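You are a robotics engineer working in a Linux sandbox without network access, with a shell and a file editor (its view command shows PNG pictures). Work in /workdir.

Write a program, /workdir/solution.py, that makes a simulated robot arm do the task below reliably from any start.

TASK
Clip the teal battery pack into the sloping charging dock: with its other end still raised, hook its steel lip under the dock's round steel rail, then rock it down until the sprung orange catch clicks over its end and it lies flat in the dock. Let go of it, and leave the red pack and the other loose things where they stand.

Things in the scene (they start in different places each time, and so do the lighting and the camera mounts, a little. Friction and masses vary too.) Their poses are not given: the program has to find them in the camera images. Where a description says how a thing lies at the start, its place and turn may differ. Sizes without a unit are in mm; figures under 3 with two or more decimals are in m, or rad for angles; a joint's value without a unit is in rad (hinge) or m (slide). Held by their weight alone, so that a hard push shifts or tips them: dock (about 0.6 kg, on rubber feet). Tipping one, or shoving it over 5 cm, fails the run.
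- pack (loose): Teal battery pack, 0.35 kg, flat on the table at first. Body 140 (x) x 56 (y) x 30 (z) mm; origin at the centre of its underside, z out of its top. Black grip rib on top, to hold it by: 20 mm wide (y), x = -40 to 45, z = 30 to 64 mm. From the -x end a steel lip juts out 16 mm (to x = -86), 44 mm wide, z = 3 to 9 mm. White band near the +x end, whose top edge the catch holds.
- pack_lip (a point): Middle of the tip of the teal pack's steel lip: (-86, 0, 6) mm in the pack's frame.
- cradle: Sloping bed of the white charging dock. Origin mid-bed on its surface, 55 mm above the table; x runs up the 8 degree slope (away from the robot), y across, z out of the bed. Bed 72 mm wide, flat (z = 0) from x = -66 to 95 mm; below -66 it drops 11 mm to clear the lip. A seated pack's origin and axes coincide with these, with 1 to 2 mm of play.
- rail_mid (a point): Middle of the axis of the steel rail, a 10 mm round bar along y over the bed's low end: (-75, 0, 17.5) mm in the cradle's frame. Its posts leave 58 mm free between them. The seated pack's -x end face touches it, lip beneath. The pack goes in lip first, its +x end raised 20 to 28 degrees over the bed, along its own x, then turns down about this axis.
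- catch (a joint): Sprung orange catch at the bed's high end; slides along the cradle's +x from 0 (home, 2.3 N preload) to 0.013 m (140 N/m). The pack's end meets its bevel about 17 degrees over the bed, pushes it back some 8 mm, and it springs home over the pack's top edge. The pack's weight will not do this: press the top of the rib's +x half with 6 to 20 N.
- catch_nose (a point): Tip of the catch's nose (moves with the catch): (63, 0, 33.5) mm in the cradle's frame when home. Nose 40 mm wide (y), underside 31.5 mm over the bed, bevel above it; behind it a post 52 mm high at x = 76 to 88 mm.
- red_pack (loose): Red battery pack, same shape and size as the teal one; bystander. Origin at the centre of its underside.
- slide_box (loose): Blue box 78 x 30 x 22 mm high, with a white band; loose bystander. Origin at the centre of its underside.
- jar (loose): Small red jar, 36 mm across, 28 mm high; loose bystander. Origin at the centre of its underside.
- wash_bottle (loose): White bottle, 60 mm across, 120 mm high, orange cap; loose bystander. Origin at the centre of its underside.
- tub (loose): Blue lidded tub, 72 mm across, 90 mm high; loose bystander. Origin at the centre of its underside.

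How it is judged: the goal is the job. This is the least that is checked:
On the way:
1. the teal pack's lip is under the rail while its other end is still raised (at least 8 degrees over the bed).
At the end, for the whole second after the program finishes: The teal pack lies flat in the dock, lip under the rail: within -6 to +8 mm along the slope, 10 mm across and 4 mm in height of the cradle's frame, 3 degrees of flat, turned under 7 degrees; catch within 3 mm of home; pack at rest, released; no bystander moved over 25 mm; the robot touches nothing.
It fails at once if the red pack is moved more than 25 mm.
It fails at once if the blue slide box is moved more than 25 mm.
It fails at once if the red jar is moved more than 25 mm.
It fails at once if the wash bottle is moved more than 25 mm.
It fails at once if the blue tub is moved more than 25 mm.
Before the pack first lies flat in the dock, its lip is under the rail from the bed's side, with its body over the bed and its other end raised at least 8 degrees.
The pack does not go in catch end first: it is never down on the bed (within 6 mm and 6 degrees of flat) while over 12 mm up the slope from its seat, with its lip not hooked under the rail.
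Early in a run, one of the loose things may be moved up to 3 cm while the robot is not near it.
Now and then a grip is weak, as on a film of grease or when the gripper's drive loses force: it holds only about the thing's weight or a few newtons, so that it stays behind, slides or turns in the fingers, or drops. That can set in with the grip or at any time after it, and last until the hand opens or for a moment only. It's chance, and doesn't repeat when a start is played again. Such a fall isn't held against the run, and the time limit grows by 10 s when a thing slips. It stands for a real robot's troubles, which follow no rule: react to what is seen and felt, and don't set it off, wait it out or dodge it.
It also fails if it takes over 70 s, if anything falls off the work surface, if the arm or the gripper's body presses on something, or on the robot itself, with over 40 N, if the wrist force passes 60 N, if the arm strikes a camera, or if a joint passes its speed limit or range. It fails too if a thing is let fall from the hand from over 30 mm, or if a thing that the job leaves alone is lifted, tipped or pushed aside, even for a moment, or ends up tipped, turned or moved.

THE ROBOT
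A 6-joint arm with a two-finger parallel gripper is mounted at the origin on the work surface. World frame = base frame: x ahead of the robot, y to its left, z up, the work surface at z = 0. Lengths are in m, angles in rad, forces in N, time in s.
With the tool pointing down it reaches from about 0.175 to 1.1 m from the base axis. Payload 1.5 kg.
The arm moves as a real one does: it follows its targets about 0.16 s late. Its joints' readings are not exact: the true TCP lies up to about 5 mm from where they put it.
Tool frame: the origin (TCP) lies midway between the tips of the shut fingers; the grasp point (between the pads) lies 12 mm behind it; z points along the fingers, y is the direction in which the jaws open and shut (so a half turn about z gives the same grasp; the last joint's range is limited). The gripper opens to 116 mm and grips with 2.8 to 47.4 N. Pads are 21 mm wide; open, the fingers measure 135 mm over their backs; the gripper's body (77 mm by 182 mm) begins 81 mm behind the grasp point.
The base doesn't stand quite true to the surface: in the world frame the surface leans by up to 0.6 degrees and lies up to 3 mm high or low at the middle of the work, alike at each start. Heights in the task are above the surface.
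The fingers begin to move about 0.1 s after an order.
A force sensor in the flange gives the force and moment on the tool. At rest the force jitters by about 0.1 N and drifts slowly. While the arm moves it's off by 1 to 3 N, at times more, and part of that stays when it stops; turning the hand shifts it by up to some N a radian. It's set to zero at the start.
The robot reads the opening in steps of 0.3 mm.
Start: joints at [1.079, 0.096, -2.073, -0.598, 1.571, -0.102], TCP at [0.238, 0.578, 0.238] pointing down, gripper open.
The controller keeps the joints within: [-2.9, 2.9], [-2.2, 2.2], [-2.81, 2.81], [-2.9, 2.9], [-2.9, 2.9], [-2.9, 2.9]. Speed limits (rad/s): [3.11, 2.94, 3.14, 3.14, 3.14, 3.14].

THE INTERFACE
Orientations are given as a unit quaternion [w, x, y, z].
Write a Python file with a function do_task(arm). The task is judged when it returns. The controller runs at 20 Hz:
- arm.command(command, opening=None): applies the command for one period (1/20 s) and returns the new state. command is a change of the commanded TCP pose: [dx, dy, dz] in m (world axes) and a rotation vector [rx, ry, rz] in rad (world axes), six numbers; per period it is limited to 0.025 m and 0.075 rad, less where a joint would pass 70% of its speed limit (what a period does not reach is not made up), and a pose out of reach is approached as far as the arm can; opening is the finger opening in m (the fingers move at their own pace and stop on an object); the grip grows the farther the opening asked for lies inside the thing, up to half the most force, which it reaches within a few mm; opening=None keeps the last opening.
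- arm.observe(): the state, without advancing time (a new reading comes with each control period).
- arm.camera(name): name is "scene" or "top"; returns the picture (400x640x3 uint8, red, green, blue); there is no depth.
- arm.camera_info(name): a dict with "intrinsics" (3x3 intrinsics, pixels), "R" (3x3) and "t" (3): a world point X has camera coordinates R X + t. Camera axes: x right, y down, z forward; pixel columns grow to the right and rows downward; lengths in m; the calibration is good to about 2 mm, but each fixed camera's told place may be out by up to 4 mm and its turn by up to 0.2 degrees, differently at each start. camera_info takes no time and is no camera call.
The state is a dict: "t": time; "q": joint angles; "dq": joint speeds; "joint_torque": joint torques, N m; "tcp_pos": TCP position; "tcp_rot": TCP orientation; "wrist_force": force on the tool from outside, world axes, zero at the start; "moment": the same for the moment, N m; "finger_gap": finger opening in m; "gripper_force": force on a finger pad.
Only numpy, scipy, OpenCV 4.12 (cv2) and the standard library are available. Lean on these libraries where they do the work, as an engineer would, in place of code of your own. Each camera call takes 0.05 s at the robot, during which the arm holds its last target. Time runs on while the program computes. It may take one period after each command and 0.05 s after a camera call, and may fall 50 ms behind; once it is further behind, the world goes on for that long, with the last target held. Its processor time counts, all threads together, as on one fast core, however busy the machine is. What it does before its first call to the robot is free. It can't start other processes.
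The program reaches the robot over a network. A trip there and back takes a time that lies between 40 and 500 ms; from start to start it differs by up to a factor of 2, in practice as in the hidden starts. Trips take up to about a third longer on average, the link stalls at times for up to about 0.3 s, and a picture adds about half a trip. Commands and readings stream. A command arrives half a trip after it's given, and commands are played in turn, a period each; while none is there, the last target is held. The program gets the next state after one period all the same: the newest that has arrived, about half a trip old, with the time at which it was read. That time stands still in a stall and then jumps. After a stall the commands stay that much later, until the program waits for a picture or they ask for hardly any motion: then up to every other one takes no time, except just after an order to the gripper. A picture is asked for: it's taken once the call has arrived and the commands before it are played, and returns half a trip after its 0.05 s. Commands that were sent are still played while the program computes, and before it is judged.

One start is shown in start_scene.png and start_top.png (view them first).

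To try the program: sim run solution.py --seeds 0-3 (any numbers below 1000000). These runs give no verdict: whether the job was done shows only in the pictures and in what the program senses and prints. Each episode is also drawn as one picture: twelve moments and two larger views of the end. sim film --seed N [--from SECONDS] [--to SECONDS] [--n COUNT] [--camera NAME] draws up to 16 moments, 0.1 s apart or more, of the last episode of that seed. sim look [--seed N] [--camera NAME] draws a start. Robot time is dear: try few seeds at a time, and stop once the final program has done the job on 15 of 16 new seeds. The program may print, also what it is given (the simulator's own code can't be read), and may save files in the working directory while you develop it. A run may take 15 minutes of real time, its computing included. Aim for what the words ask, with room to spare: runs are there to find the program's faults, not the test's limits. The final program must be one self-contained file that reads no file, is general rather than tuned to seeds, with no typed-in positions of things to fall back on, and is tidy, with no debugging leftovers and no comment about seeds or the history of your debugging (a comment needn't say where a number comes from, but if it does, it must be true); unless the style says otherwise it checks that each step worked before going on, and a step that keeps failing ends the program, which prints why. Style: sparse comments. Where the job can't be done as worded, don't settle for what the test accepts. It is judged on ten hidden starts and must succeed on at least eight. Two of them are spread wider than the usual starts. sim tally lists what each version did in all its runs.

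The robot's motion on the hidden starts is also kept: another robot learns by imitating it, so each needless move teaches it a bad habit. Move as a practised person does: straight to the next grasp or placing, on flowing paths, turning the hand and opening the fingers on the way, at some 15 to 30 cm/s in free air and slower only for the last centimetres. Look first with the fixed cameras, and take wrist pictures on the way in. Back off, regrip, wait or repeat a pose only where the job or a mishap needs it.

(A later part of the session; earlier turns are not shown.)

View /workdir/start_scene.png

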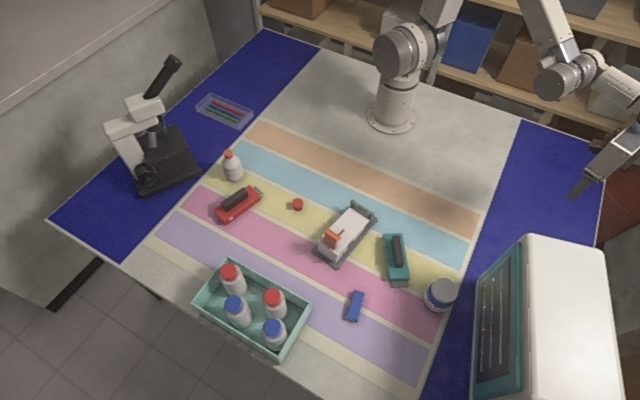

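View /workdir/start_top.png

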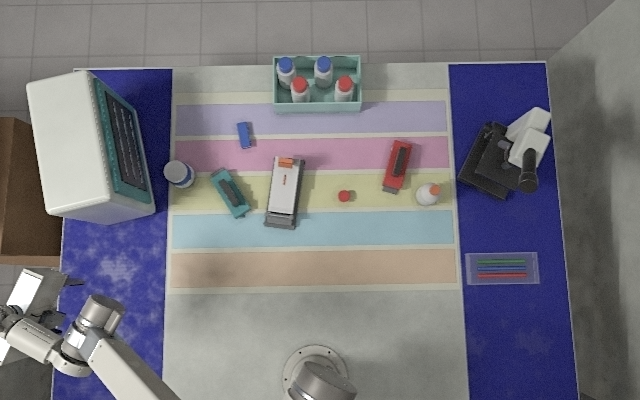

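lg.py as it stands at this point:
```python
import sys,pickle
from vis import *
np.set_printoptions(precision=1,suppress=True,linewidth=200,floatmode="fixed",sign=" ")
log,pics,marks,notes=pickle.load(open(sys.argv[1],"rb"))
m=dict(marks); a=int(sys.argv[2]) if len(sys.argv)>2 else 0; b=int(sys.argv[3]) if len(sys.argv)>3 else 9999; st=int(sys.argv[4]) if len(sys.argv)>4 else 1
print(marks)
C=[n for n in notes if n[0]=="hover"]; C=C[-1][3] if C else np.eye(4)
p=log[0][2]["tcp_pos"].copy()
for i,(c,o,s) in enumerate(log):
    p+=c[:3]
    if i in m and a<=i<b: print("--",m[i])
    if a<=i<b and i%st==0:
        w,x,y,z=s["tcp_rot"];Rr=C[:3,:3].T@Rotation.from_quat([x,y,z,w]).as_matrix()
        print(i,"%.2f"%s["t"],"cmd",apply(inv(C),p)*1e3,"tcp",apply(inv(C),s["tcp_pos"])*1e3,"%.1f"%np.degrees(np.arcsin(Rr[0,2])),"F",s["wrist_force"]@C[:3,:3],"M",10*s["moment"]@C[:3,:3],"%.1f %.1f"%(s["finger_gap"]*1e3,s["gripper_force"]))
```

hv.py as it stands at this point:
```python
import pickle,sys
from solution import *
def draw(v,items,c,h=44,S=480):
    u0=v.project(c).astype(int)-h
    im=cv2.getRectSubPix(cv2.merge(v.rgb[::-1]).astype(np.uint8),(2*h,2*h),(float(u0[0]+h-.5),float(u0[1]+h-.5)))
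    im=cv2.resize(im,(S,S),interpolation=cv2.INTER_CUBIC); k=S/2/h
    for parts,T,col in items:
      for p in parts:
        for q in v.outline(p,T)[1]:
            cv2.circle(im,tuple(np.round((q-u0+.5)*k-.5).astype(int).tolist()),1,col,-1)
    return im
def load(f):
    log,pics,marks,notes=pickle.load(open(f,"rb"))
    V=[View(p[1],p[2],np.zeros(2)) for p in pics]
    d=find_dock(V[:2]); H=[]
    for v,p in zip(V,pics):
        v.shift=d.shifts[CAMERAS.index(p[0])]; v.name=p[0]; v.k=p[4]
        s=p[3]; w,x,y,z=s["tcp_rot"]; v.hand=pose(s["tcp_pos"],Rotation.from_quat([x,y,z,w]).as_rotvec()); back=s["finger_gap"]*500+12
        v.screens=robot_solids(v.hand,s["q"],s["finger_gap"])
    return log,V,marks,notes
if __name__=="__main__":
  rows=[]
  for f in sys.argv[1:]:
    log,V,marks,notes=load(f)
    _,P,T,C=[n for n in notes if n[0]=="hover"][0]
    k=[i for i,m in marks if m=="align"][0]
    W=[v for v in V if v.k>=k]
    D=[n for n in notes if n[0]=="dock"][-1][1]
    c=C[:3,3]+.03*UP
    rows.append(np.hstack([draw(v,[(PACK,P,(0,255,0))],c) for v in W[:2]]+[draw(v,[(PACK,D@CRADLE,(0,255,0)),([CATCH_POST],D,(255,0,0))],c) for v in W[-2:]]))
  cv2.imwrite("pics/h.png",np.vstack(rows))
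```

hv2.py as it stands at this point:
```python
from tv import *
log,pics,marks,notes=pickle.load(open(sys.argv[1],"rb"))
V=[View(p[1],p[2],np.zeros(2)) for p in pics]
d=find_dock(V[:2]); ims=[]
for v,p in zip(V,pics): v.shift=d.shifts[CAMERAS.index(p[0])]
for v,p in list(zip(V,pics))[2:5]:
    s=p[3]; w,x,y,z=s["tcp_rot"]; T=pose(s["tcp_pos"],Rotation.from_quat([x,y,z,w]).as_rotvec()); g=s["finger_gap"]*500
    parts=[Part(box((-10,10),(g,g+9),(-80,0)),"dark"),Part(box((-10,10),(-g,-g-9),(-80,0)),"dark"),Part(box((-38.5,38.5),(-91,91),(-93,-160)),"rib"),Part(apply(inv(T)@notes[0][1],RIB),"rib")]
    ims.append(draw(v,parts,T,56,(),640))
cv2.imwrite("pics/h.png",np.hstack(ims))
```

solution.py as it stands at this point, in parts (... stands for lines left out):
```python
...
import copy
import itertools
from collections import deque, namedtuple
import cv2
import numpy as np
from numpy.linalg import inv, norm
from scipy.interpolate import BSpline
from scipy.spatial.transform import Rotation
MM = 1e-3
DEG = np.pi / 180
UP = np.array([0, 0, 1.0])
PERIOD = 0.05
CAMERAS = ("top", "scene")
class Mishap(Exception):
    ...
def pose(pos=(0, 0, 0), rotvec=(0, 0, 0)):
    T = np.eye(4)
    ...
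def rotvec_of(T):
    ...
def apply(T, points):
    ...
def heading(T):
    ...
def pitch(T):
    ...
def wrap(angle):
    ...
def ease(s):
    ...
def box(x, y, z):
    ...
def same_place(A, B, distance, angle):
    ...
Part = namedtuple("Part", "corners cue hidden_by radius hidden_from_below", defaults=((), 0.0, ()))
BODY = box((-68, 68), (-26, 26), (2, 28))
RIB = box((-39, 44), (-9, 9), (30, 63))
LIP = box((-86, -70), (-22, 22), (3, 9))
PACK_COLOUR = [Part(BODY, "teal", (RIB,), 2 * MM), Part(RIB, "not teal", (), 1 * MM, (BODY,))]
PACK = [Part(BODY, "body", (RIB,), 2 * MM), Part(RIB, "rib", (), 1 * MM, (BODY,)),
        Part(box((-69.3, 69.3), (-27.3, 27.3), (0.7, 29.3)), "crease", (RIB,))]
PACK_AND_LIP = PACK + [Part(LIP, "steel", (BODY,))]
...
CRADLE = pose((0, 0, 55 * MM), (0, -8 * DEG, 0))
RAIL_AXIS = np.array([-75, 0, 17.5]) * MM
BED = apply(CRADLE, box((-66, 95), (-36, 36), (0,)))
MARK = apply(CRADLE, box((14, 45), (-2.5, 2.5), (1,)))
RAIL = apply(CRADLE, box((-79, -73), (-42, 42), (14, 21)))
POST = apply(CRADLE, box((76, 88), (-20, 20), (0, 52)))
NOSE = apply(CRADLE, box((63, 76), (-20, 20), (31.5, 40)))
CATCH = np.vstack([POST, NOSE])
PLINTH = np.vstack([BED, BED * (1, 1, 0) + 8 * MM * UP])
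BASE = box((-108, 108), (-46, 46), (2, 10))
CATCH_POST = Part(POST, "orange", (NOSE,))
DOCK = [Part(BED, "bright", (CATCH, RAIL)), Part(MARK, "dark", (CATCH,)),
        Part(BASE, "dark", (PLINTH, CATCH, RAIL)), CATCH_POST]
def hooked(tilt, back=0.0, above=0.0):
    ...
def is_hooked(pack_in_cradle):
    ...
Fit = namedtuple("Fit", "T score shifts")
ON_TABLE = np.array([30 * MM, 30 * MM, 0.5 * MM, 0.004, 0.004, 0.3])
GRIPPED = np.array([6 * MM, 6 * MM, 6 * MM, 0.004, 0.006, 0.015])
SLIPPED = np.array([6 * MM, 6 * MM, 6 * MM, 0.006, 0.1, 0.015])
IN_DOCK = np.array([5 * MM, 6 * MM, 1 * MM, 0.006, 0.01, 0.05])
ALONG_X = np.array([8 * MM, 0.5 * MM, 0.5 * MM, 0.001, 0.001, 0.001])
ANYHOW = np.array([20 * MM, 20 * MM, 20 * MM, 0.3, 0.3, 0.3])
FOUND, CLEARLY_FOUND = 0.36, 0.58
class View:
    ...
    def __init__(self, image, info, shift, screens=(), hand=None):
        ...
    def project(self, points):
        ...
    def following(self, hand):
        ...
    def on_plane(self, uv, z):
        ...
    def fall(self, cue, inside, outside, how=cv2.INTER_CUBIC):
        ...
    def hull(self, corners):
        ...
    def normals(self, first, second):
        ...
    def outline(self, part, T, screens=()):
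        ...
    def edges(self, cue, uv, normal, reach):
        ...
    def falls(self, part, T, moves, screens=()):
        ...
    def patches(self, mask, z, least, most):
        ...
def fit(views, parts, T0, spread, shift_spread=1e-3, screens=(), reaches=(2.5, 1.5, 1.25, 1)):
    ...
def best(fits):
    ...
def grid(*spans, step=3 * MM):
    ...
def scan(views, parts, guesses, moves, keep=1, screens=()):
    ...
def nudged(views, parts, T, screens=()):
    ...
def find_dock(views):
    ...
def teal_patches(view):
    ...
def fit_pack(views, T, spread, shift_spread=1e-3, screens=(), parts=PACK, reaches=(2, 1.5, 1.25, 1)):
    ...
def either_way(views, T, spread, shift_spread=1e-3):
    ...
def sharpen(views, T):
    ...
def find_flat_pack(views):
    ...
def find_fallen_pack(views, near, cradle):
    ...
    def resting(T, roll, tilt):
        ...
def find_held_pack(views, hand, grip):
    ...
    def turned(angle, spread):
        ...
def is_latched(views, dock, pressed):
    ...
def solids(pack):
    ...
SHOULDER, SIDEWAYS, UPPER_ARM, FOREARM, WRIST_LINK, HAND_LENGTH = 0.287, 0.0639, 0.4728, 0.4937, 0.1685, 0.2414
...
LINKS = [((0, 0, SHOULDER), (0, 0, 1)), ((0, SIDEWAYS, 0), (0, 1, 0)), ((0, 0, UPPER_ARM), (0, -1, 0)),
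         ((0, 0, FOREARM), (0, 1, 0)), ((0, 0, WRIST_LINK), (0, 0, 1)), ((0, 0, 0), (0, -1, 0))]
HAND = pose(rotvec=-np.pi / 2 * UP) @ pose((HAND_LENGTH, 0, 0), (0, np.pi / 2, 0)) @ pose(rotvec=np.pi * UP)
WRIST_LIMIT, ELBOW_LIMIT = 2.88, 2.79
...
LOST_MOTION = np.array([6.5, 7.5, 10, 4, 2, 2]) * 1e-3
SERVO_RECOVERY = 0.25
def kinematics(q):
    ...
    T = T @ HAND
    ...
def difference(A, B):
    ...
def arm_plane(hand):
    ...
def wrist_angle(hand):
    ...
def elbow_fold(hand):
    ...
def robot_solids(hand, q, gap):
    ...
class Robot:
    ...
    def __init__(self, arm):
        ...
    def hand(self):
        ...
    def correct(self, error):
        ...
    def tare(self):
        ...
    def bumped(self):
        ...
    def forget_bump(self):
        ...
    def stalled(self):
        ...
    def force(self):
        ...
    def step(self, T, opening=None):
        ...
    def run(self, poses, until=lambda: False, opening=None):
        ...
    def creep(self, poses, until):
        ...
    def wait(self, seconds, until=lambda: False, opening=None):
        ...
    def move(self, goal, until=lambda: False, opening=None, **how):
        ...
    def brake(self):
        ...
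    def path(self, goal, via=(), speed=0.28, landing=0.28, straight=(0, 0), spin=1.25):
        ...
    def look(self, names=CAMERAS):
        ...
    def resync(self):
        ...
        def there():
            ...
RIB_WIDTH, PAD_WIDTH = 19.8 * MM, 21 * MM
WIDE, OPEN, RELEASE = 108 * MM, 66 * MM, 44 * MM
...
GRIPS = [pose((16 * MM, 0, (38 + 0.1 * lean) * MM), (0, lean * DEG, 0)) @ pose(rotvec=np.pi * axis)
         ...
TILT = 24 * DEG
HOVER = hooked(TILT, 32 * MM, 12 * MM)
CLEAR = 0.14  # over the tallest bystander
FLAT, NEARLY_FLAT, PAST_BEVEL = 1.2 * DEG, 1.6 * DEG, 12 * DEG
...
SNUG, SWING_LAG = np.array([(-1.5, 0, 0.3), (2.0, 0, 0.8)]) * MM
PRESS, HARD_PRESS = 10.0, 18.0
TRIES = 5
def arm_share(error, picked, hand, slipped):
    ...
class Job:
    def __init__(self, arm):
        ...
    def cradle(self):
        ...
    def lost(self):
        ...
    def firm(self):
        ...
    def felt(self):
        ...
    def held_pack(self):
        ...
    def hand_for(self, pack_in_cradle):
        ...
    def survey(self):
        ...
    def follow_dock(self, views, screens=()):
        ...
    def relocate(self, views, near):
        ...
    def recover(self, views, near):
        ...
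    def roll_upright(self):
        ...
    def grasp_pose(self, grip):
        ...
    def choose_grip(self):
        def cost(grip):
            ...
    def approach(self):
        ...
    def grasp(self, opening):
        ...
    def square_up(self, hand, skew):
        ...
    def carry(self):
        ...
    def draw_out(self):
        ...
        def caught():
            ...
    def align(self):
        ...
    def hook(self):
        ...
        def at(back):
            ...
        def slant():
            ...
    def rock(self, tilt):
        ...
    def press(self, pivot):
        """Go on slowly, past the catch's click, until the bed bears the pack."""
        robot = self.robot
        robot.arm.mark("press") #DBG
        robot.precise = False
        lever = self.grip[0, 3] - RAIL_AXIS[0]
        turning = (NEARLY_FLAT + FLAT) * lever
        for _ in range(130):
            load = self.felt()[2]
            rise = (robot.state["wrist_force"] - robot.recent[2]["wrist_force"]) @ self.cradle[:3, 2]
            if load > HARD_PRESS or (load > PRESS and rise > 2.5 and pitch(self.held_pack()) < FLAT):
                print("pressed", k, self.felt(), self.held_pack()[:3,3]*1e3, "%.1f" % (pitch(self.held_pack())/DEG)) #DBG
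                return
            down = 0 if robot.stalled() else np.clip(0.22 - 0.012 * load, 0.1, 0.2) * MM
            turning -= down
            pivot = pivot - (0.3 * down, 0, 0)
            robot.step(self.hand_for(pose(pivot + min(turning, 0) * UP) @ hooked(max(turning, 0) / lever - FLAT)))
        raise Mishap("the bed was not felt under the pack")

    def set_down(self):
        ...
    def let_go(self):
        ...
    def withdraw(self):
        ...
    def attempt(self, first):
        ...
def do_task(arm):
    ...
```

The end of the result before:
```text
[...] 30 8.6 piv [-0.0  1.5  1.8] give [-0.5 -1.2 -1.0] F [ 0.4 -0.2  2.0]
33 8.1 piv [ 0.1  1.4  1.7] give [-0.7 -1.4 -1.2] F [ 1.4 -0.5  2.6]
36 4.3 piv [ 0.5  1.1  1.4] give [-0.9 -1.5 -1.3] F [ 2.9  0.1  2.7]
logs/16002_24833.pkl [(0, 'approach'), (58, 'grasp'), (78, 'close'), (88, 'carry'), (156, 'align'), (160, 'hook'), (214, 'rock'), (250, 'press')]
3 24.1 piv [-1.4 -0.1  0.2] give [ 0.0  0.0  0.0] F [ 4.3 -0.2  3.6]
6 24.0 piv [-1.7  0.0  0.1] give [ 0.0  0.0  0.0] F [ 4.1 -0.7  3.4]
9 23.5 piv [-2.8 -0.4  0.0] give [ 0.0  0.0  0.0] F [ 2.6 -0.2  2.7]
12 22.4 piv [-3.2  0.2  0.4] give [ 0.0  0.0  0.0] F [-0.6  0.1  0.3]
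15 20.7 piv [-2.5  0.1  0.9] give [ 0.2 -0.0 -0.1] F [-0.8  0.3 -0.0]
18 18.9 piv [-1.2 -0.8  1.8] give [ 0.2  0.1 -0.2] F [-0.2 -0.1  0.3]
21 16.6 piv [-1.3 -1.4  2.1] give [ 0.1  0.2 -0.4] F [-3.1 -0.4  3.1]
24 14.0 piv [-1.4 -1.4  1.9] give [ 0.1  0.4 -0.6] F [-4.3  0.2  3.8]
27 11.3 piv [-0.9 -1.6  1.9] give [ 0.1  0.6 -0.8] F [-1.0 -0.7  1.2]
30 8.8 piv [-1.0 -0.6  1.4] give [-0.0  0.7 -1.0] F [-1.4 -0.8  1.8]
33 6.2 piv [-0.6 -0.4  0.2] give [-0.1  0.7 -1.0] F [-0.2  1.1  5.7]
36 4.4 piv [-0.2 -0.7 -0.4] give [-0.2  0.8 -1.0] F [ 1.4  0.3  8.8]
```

```bash
cd /workdir && sed -i 's/print("pressed", k,/print("pressed", _,/' solution.py; L=logs/16035_24834.pkl; python lg.py $L 244 262 1 | tail -n +2; python lg.py $L 404 422 1| tail -n +2; python lg.py $L 862 878 1| tail -n +2; python lg.py logs/16002_24833.pkl 230 250 1 | tail -n +2; cat > cz.py <<'E'
import hv,sys
from solution import *
rows=[]
for f,idx in (("logs/16035_24834.pkl",(0,1,7,8)),("logs/16002_24833.pkl",(0,1)),("logs/15206_3409.pkl",(0,1)),("logs/15478_0.pkl",())):
    if not idx: continue
    log,V,marks,notes=hv.load(f); D=[n for n in notes if n[0]=="dock"]
    print([(v.name,v.k) for v in V][:10])
    for i in idx:
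        d=D[0][2] if i<2 else D[2][1]
        rows.append(hv.draw(V[i],[],apply(d@CRADLE,(0.04,0,0.02)),h=34,S=400))
cv2.imwrite("pics/h.png",np.vstack([np.hstack(rows[:4]),np.hstack(rows[4:])]))
E
python cz.py
```

View /workdir/pics/h.png

```text
244 15.83 cmd [ 19.2   0.9  57.8] tcp [ 12.0   1.0  64.5] 19.5 F [ 0.9  1.9 -0.9] M [-2.0  3.9  0.3] 19.8 23.7
245 15.86 cmd [ 20.0   0.9  56.5] tcp [ 12.3   1.0  64.1] 19.2 F [ 0.7  2.3 -1.0] M [-1.8  3.4  0.3] 19.8 23.7
246 15.91 cmd [ 20.7   0.9  55.2] tcp [ 12.9   1.0  63.2] 18.4 F [-3.6  3.1  4.6] M [-0.4  4.4  0.7] 19.8 23.7
247 15.98 cmd [ 21.4   0.8  53.9] tcp [ 14.2   0.9  62.2] 17.3 F [-2.8  2.7  3.9] M [ 0.7  3.8  1.0] 19.8 23.7
248 16.04 cmd [ 22.1   0.8  52.5] tcp [ 15.8   0.8  61.8] 16.5 F [-4.5  4.2 11.8] M [ 3.2  2.2  1.6] 19.8 23.7
249 16.07 cmd [ 12.5   0.1  48.1] tcp [ 16.9   0.7  61.7] 16.1 F [-5.3  4.1 14.9] M [ 4.2  1.9  2.0] 19.8 23.7
250 16.14 cmd [ 10.3   0.2  52.1] tcp [ 19.2   0.4  61.4] 15.1 F [-5.9  4.8 20.7] M [ 6.5  1.8  2.8] 19.8 23.7
251 16.18 cmd [  8.2   0.3  55.9] tcp [ 20.4   0.3  61.3] 14.6 F [-6.3  6.1 22.5] M [ 7.4  1.9  3.2] 19.8 23.7
-- release
252 16.23 cmd [  8.9   0.4  57.8] tcp [ 22.1   0.1  61.0] 13.9 F [-7.1  6.1 26.7] M [ 8.7  2.3  3.7] 19.8 23.7
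253 16.28 cmd [  9.4   0.5  59.4] tcp [24.0 -0.2 60.7] 13.1 F [-8.3  6.5 30.7] M [ 9.8  3.1  4.0] 19.8 23.7
254 16.33 cmd [  9.7   0.5  60.9] tcp [25.2 -0.5 60.5] 12.6 F [-7.5  6.2 28.5] M [ 8.2  5.3  2.9] 19.8 23.7
255 16.39 cmd [ 10.3   0.6  61.4] tcp [23.8 -0.1 59.3] 12.5 F [ 2.4  2.6  1.5] M [-0.5  1.4  0.0] 22.9 0.0
256 16.44 cmd [ 10.7   0.6  61.8] tcp [ 22.7   0.8  60.0] 13.6 F [ 2.5  2.5  1.9] M [ 0.4  1.6  0.1] 28.1 0.0
257 16.48 cmd [ 10.9   0.6  62.6] tcp [ 20.8   1.0  61.0] 14.8 F [ 1.2  3.2  2.1] M [ 0.1  2.1  0.2] 33.1 0.0
258 16.53 cmd [ 10.5   0.6  65.0] tcp [ 16.6   1.5  60.3] 15.6 F [ 0.3  3.2  0.6] M [ 0.2  3.3  0.2] 39.2 0.0
259 16.58 cmd [  9.2   0.7  69.8] tcp [ 13.2   2.2  59.7] 15.9 F [-0.4  3.6  0.3] M [ 0.3  3.8  0.2] 42.3 0.0
260 16.62 cmd [  6.6   0.9  77.1] tcp [ 12.2   2.5  60.2] 16.2 F [ 0.7  4.2  0.5] M [ 0.3  3.4  0.3] 43.3 0.0
261 16.68 cmd [  3.0   1.3  85.7] tcp [ 12.2   2.5  61.2] 16.6 F [ 1.4  3.4  1.1] M [ 0.3  3.1  0.2] 43.9 0.0
404 26.32 cmd [ 16.8   1.8  58.3] tcp [  9.5   1.9  66.7] 19.2 F [ 0.1  2.7 -1.2] M [-1.6  5.5  0.2] 20.1 23.4
405 26.37 cmd [ 17.5   1.8  57.0] tcp [  9.7   1.9  65.5] 18.4 F [ 0.0  2.1 -1.7] M [-1.9  5.4  0.2] 20.1 23.4
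406 26.41 cmd [ 18.2   1.8  55.6] tcp [ 10.1   1.9  64.5] 17.8 F [ 0.8  1.2 -1.0] M [-2.5  3.5  0.0] 20.1 23.4
407 26.45 cmd [ 18.9   1.8  54.2] tcp [ 10.7   1.9  63.8] 17.2 F [-3.4  2.4  6.5] M [-0.3  5.0  2.3] 19.8 23.7
408 26.52 cmd [ 19.6   1.8  52.8] tcp [ 12.9   2.0  63.6] 16.3 F [-4.0  4.9 11.1] M [ 5.1  2.2  3.1] 19.8 23.7
409 26.56 cmd [ 10.0   1.0  48.5] tcp [ 14.3   1.9  63.4] 15.8 F [-5.0  5.3 14.7] M [ 6.4  1.6  3.5] 19.8 23.7
410 26.59 cmd [  7.9   1.1  52.7] tcp [ 15.5   1.8  63.3] 15.3 F [-4.7  6.2 16.7] M [ 7.5  1.5  3.8] 19.8 23.7
411 26.62 cmd [  5.7   1.2  56.8] tcp [ 16.7   1.7  63.1] 14.8 F [-5.4  7.1 20.0] M [ 8.6  1.4  4.2] 19.8 23.7
-- release
412 26.72 cmd [  6.4   1.3  58.7] tcp [ 20.1   1.3  62.7] 13.5 F [-6.9  7.9 28.6] M [ 11.1   1.9   4.9] 19.8 23.7
413 26.75 cmd [  6.9   1.4  60.3] tcp [ 21.3   1.1  62.5] 13.0 F [-7.5  9.1 31.8] M [ 11.7   2.4   5.0] 19.8 23.7
414 26.79 cmd [  7.3   1.4  61.8] tcp [ 22.8   0.8  62.2] 12.4 F [-8.4  8.2 34.6] M [ 12.3   3.9   5.0] 19.8 23.7
415 26.84 cmd [  7.9   1.4  62.3] tcp [ 23.9   0.4  61.9] 11.8 F [-9.0  6.8 32.9] M [ 9.9  7.8  3.5] 19.8 23.7
416 26.91 cmd [  8.3   1.4  62.7] tcp [ 22.0   0.9  60.4] 11.7 F [ 2.3  2.0  1.0] M [-0.3  1.5  0.1] 23.5 0.0
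417 26.96 cmd [  8.5   1.5  63.5] tcp [ 20.6   1.8  61.2] 12.9 F [ 2.2  3.4  0.8] M [ 0.4  1.9  0.2] 29.0 0.0
418 27.00 cmd [  8.2   1.5  65.9] tcp [ 18.2   2.0  62.0] 14.1 F [ 0.5  2.7  2.0] M [ 0.2  2.4  0.2] 34.0 0.0
419 27.04 cmd [  6.9   1.6  70.7] tcp [ 14.6   2.5  61.6] 14.7 F [ 0.6  3.5  1.2] M [ 0.2  3.2  0.2] 39.2 0.0
420 27.12 cmd [  4.5   1.7  78.0] tcp [ 10.5   3.4  61.5] 15.3 F [ 0.9  3.4  1.2] M [ 0.3  3.3  0.3] 43.0 0.0
421 27.14 cmd [  1.0   2.1  86.6] tcp [ 10.2   3.5  61.8] 15.4 F [-0.0  3.1  0.7] M [ 0.3  3.4  0.2] 43.6 0.0
862 56.31 cmd [  3.3   1.8  57.9] tcp [-3.7  1.5 67.2] 18.6 F [ 2.2  1.7  0.1] M [-2.9 -0.6 -0.3] 20.1 23.5
863 56.36 cmd [  4.0   1.9  56.5] tcp [-3.1  1.5 66.1] 17.9 F [ 2.6  2.0  0.3] M [-2.6 -1.2 -0.3] 20.1 23.5
864 56.41 cmd [  4.6   1.9  55.1] tcp [-2.5  1.5 65.1] 17.0 F [-3.4  1.8  7.4] M [-1.4  3.3  2.2] 19.8 23.7
865 56.46 cmd [  5.2   1.9  53.8] tcp [-1.1  1.4 64.8] 16.4 F [-5.0  3.2 12.0] M [ 1.2  2.3  2.8] 19.8 23.7
866 56.51 cmd [-4.2  1.3 49.6] tcp [  0.5   1.4  64.6] 15.7 F [-5.8  4.4 18.2] M [ 4.7  0.9  2.8] 19.8 23.7
867 56.56 cmd [-6.3  1.3 53.8] tcp [  2.2   1.3  64.3] 15.0 F [-6.8  4.6 21.9] M [ 6.4  1.0  3.4] 19.8 23.7
868 56.61 cmd [-8.5  1.3 57.8] tcp [  4.1   1.1  64.1] 14.2 F [-7.7  6.1 26.1] M [ 8.2  1.3  3.9] 19.8 23.7
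-- release
869 56.66 cmd [-7.7  1.4 59.7] tcp [  5.9   0.9  63.8] 13.5 F [-7.8  6.7 30.2] M [ 9.9  1.8  4.4] 19.8 23.7
870 56.70 cmd [-7.2  1.4 61.3] tcp [  7.3   0.7  63.6] 12.9 F [-8.5  6.8 34.1] M [ 11.2   2.5   4.9] 19.8 23.7
871 56.77 cmd [-6.8  1.5 62.9] tcp [  9.5   0.5  63.2] 12.0 F [-10.6   7.3  36.4] M [ 11.7   9.9   4.7] 19.8 23.7
872 56.82 cmd [-6.3  1.5 63.3] tcp [  9.1   0.4  62.2] 11.8 F [-0.1  3.2 -0.6] M [ 0.5  3.1  0.3] 20.7 0.0
873 56.85 cmd [-5.8  1.5 63.7] tcp [  7.7   0.9  61.3] 11.8 F [ 1.6  2.5  0.8] M [-0.3  1.5  0.1] 23.5 0.0
874 56.91 cmd [-5.6  1.5 64.5] tcp [  5.5   1.9  62.0] 13.2 F [ 0.5  2.6  0.6] M [ 0.3  2.4  0.3] 30.0 0.0
875 56.94 cmd [-6.0  1.5 66.9] tcp [  3.4   2.1  62.5] 14.0 F [ 1.0  2.6  2.2] M [ 0.2  2.3  0.2] 34.0 0.0
876 57.02 cmd [-7.2  1.6 71.7] tcp [-2.5  3.1 61.7] 14.9 F [-0.0  3.1  1.2] M [ 0.2  3.7  0.3] 41.7 0.0
877 57.03 cmd [-9.7  1.7 79.0] tcp [-3.4  3.3 61.8] 15.0 F [-0.6  3.1  0.9] M [ 0.2  3.8  0.2] 42.3 0.0
230 13.83 cmd [-3.1 -5.7 59.9] tcp [-7.5 -4.9 67.9] 19.3 F [-2.6  2.2 -3.2] M [-0.4  6.5 -0.1] 20.1 23.5
231 13.88 cmd [-2.4 -5.7 58.6] tcp [-6.9 -5.1 67.5] 18.8 F [-5.9  2.8 -1.2] M [ 0.2  8.9  0.5] 20.1 23.5
232 13.92 cmd [-1.8 -5.6 57.0] tcp [-6.5 -5.3 67.0] 18.3 F [-5.5  1.5 -0.8] M [ 0.2  8.5  0.3] 20.1 23.5
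233 13.97 cmd [-1.5 -5.2 54.6] tcp [-6.1 -5.4 66.1] 17.6 F [-5.5  1.9 -0.4] M [-0.1  8.7  0.1] 20.1 23.5
234 14.03 cmd [-1.6 -4.5 51.4] tcp [-5.5 -5.4 64.5] 16.5 F [-5.8  2.5 -0.3] M [-0.0  9.0  0.2] 20.1 23.5
235 14.08 cmd [-1.1 -4.3 49.7] tcp [-4.8 -5.4 63.3] 15.7 F [-6.4  2.9  0.5] M [-0.0  9.1  0.3] 20.1 23.5
236 14.12 cmd [-0.6 -4.2 48.4] tcp [-4.2 -5.4 62.4] 15.0 F [-6.6  2.5  0.3] M [-0.0  9.3  0.2] 20.1 23.5
237 14.18 cmd [-0.1 -4.2 47.2] tcp [-3.2 -5.5 61.0] 13.9 F [-6.5  2.4  0.1] M [-0.0  9.4  0.3] 20.1 23.5
238 14.22 cmd [ 0.4 -4.1 45.9] tcp [-2.6 -5.6 60.3] 13.3 F [-7.3  0.9  2.6] M [-3.3  7.0 -2.4] 19.8 23.7
239 14.28 cmd [ 0.8 -4.0 44.8] tcp [-1.6 -5.6 58.5] 12.1 F [-3.4  1.6 -2.3] M [-2.4  6.0  0.2] 19.8 23.7
240 14.33 cmd [ 1.1 -4.0 43.6] tcp [-1.0 -5.2 57.1] 11.2 F [-4.4  2.3 -2.7] M [-0.6  9.9 -0.0] 19.8 23.7
241 14.38 cmd [ 1.5 -3.9 42.6] tcp [-0.4 -4.8 55.7] 10.3 F [-4.4  1.7 -2.6] M [-0.3  7.9 -0.7] 19.8 23.7
242 14.43 cmd [ 1.7 -3.9 41.7] tcp [ 0.2 -4.7 54.2] 9.4 F [-3.8  1.5 -1.7] M [-0.6  7.1 -0.8] 19.8 23.7
243 14.47 cmd [ 2.0 -3.8 40.8] tcp [ 0.7 -4.5 52.8] 8.7 F [-4.0  1.7 -2.5] M [-0.6  5.8 -0.9] 19.8 23.7
244 14.52 cmd [ 2.2 -3.8 40.1] tcp [ 1.2 -4.4 51.4] 7.9 F [-3.3  2.3 -2.2] M [-0.7  4.1 -0.8] 19.8 23.7
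245 14.57 cmd [ 2.4 -3.8 39.4] tcp [ 1.9 -4.6 49.7] 7.0 F [-2.5  3.3  2.2] M [ 2.3  5.3 -1.0] 19.8 23.7
246 14.63 cmd [ 2.5 -3.8 39.0] tcp [ 2.6 -4.7 48.1] 6.1 F [-2.4  2.8  4.2] M [ 2.3  4.3 -1.2] 19.8 23.7
247 14.68 cmd [ 2.5 -3.8 38.6] tcp [ 3.1 -4.8 46.9] 5.4 F [-1.9  2.7  4.7] M [ 1.6  2.6 -1.2] 19.8 23.7
248 14.73 cmd [ 2.5 -3.7 38.4] tcp [ 3.6 -4.8 45.7] 4.7 F [-0.9  2.6  5.3] M [ 1.1  0.7 -1.3] 19.8 23.7
249 14.77 cmd [ 2.6 -3.7 38.5] tcp [ 3.9 -4.9 45.0] 4.3 F [-0.2  2.3  5.9] M [ 1.0 -0.2 -1.2] 19.8 23.7
[('top', 0), ('scene', 0), ('scene', 53), ('scene', 53), ('scene', 53), ('top', 174), ('scene', 174), ('top', 273), ('scene', 273), ('top', 331)]
[('top', 0), ('scene', 0), ('scene', 58), ('scene', 58), ('top', 160), ('scene', 160)]
[('top', 0), ('scene', 0), ('scene', 69), ('scene', 69), ('top', 169), ('scene', 169), ('top', 302), ('scene', 302), ('top', 325), ('scene', 325)]
```

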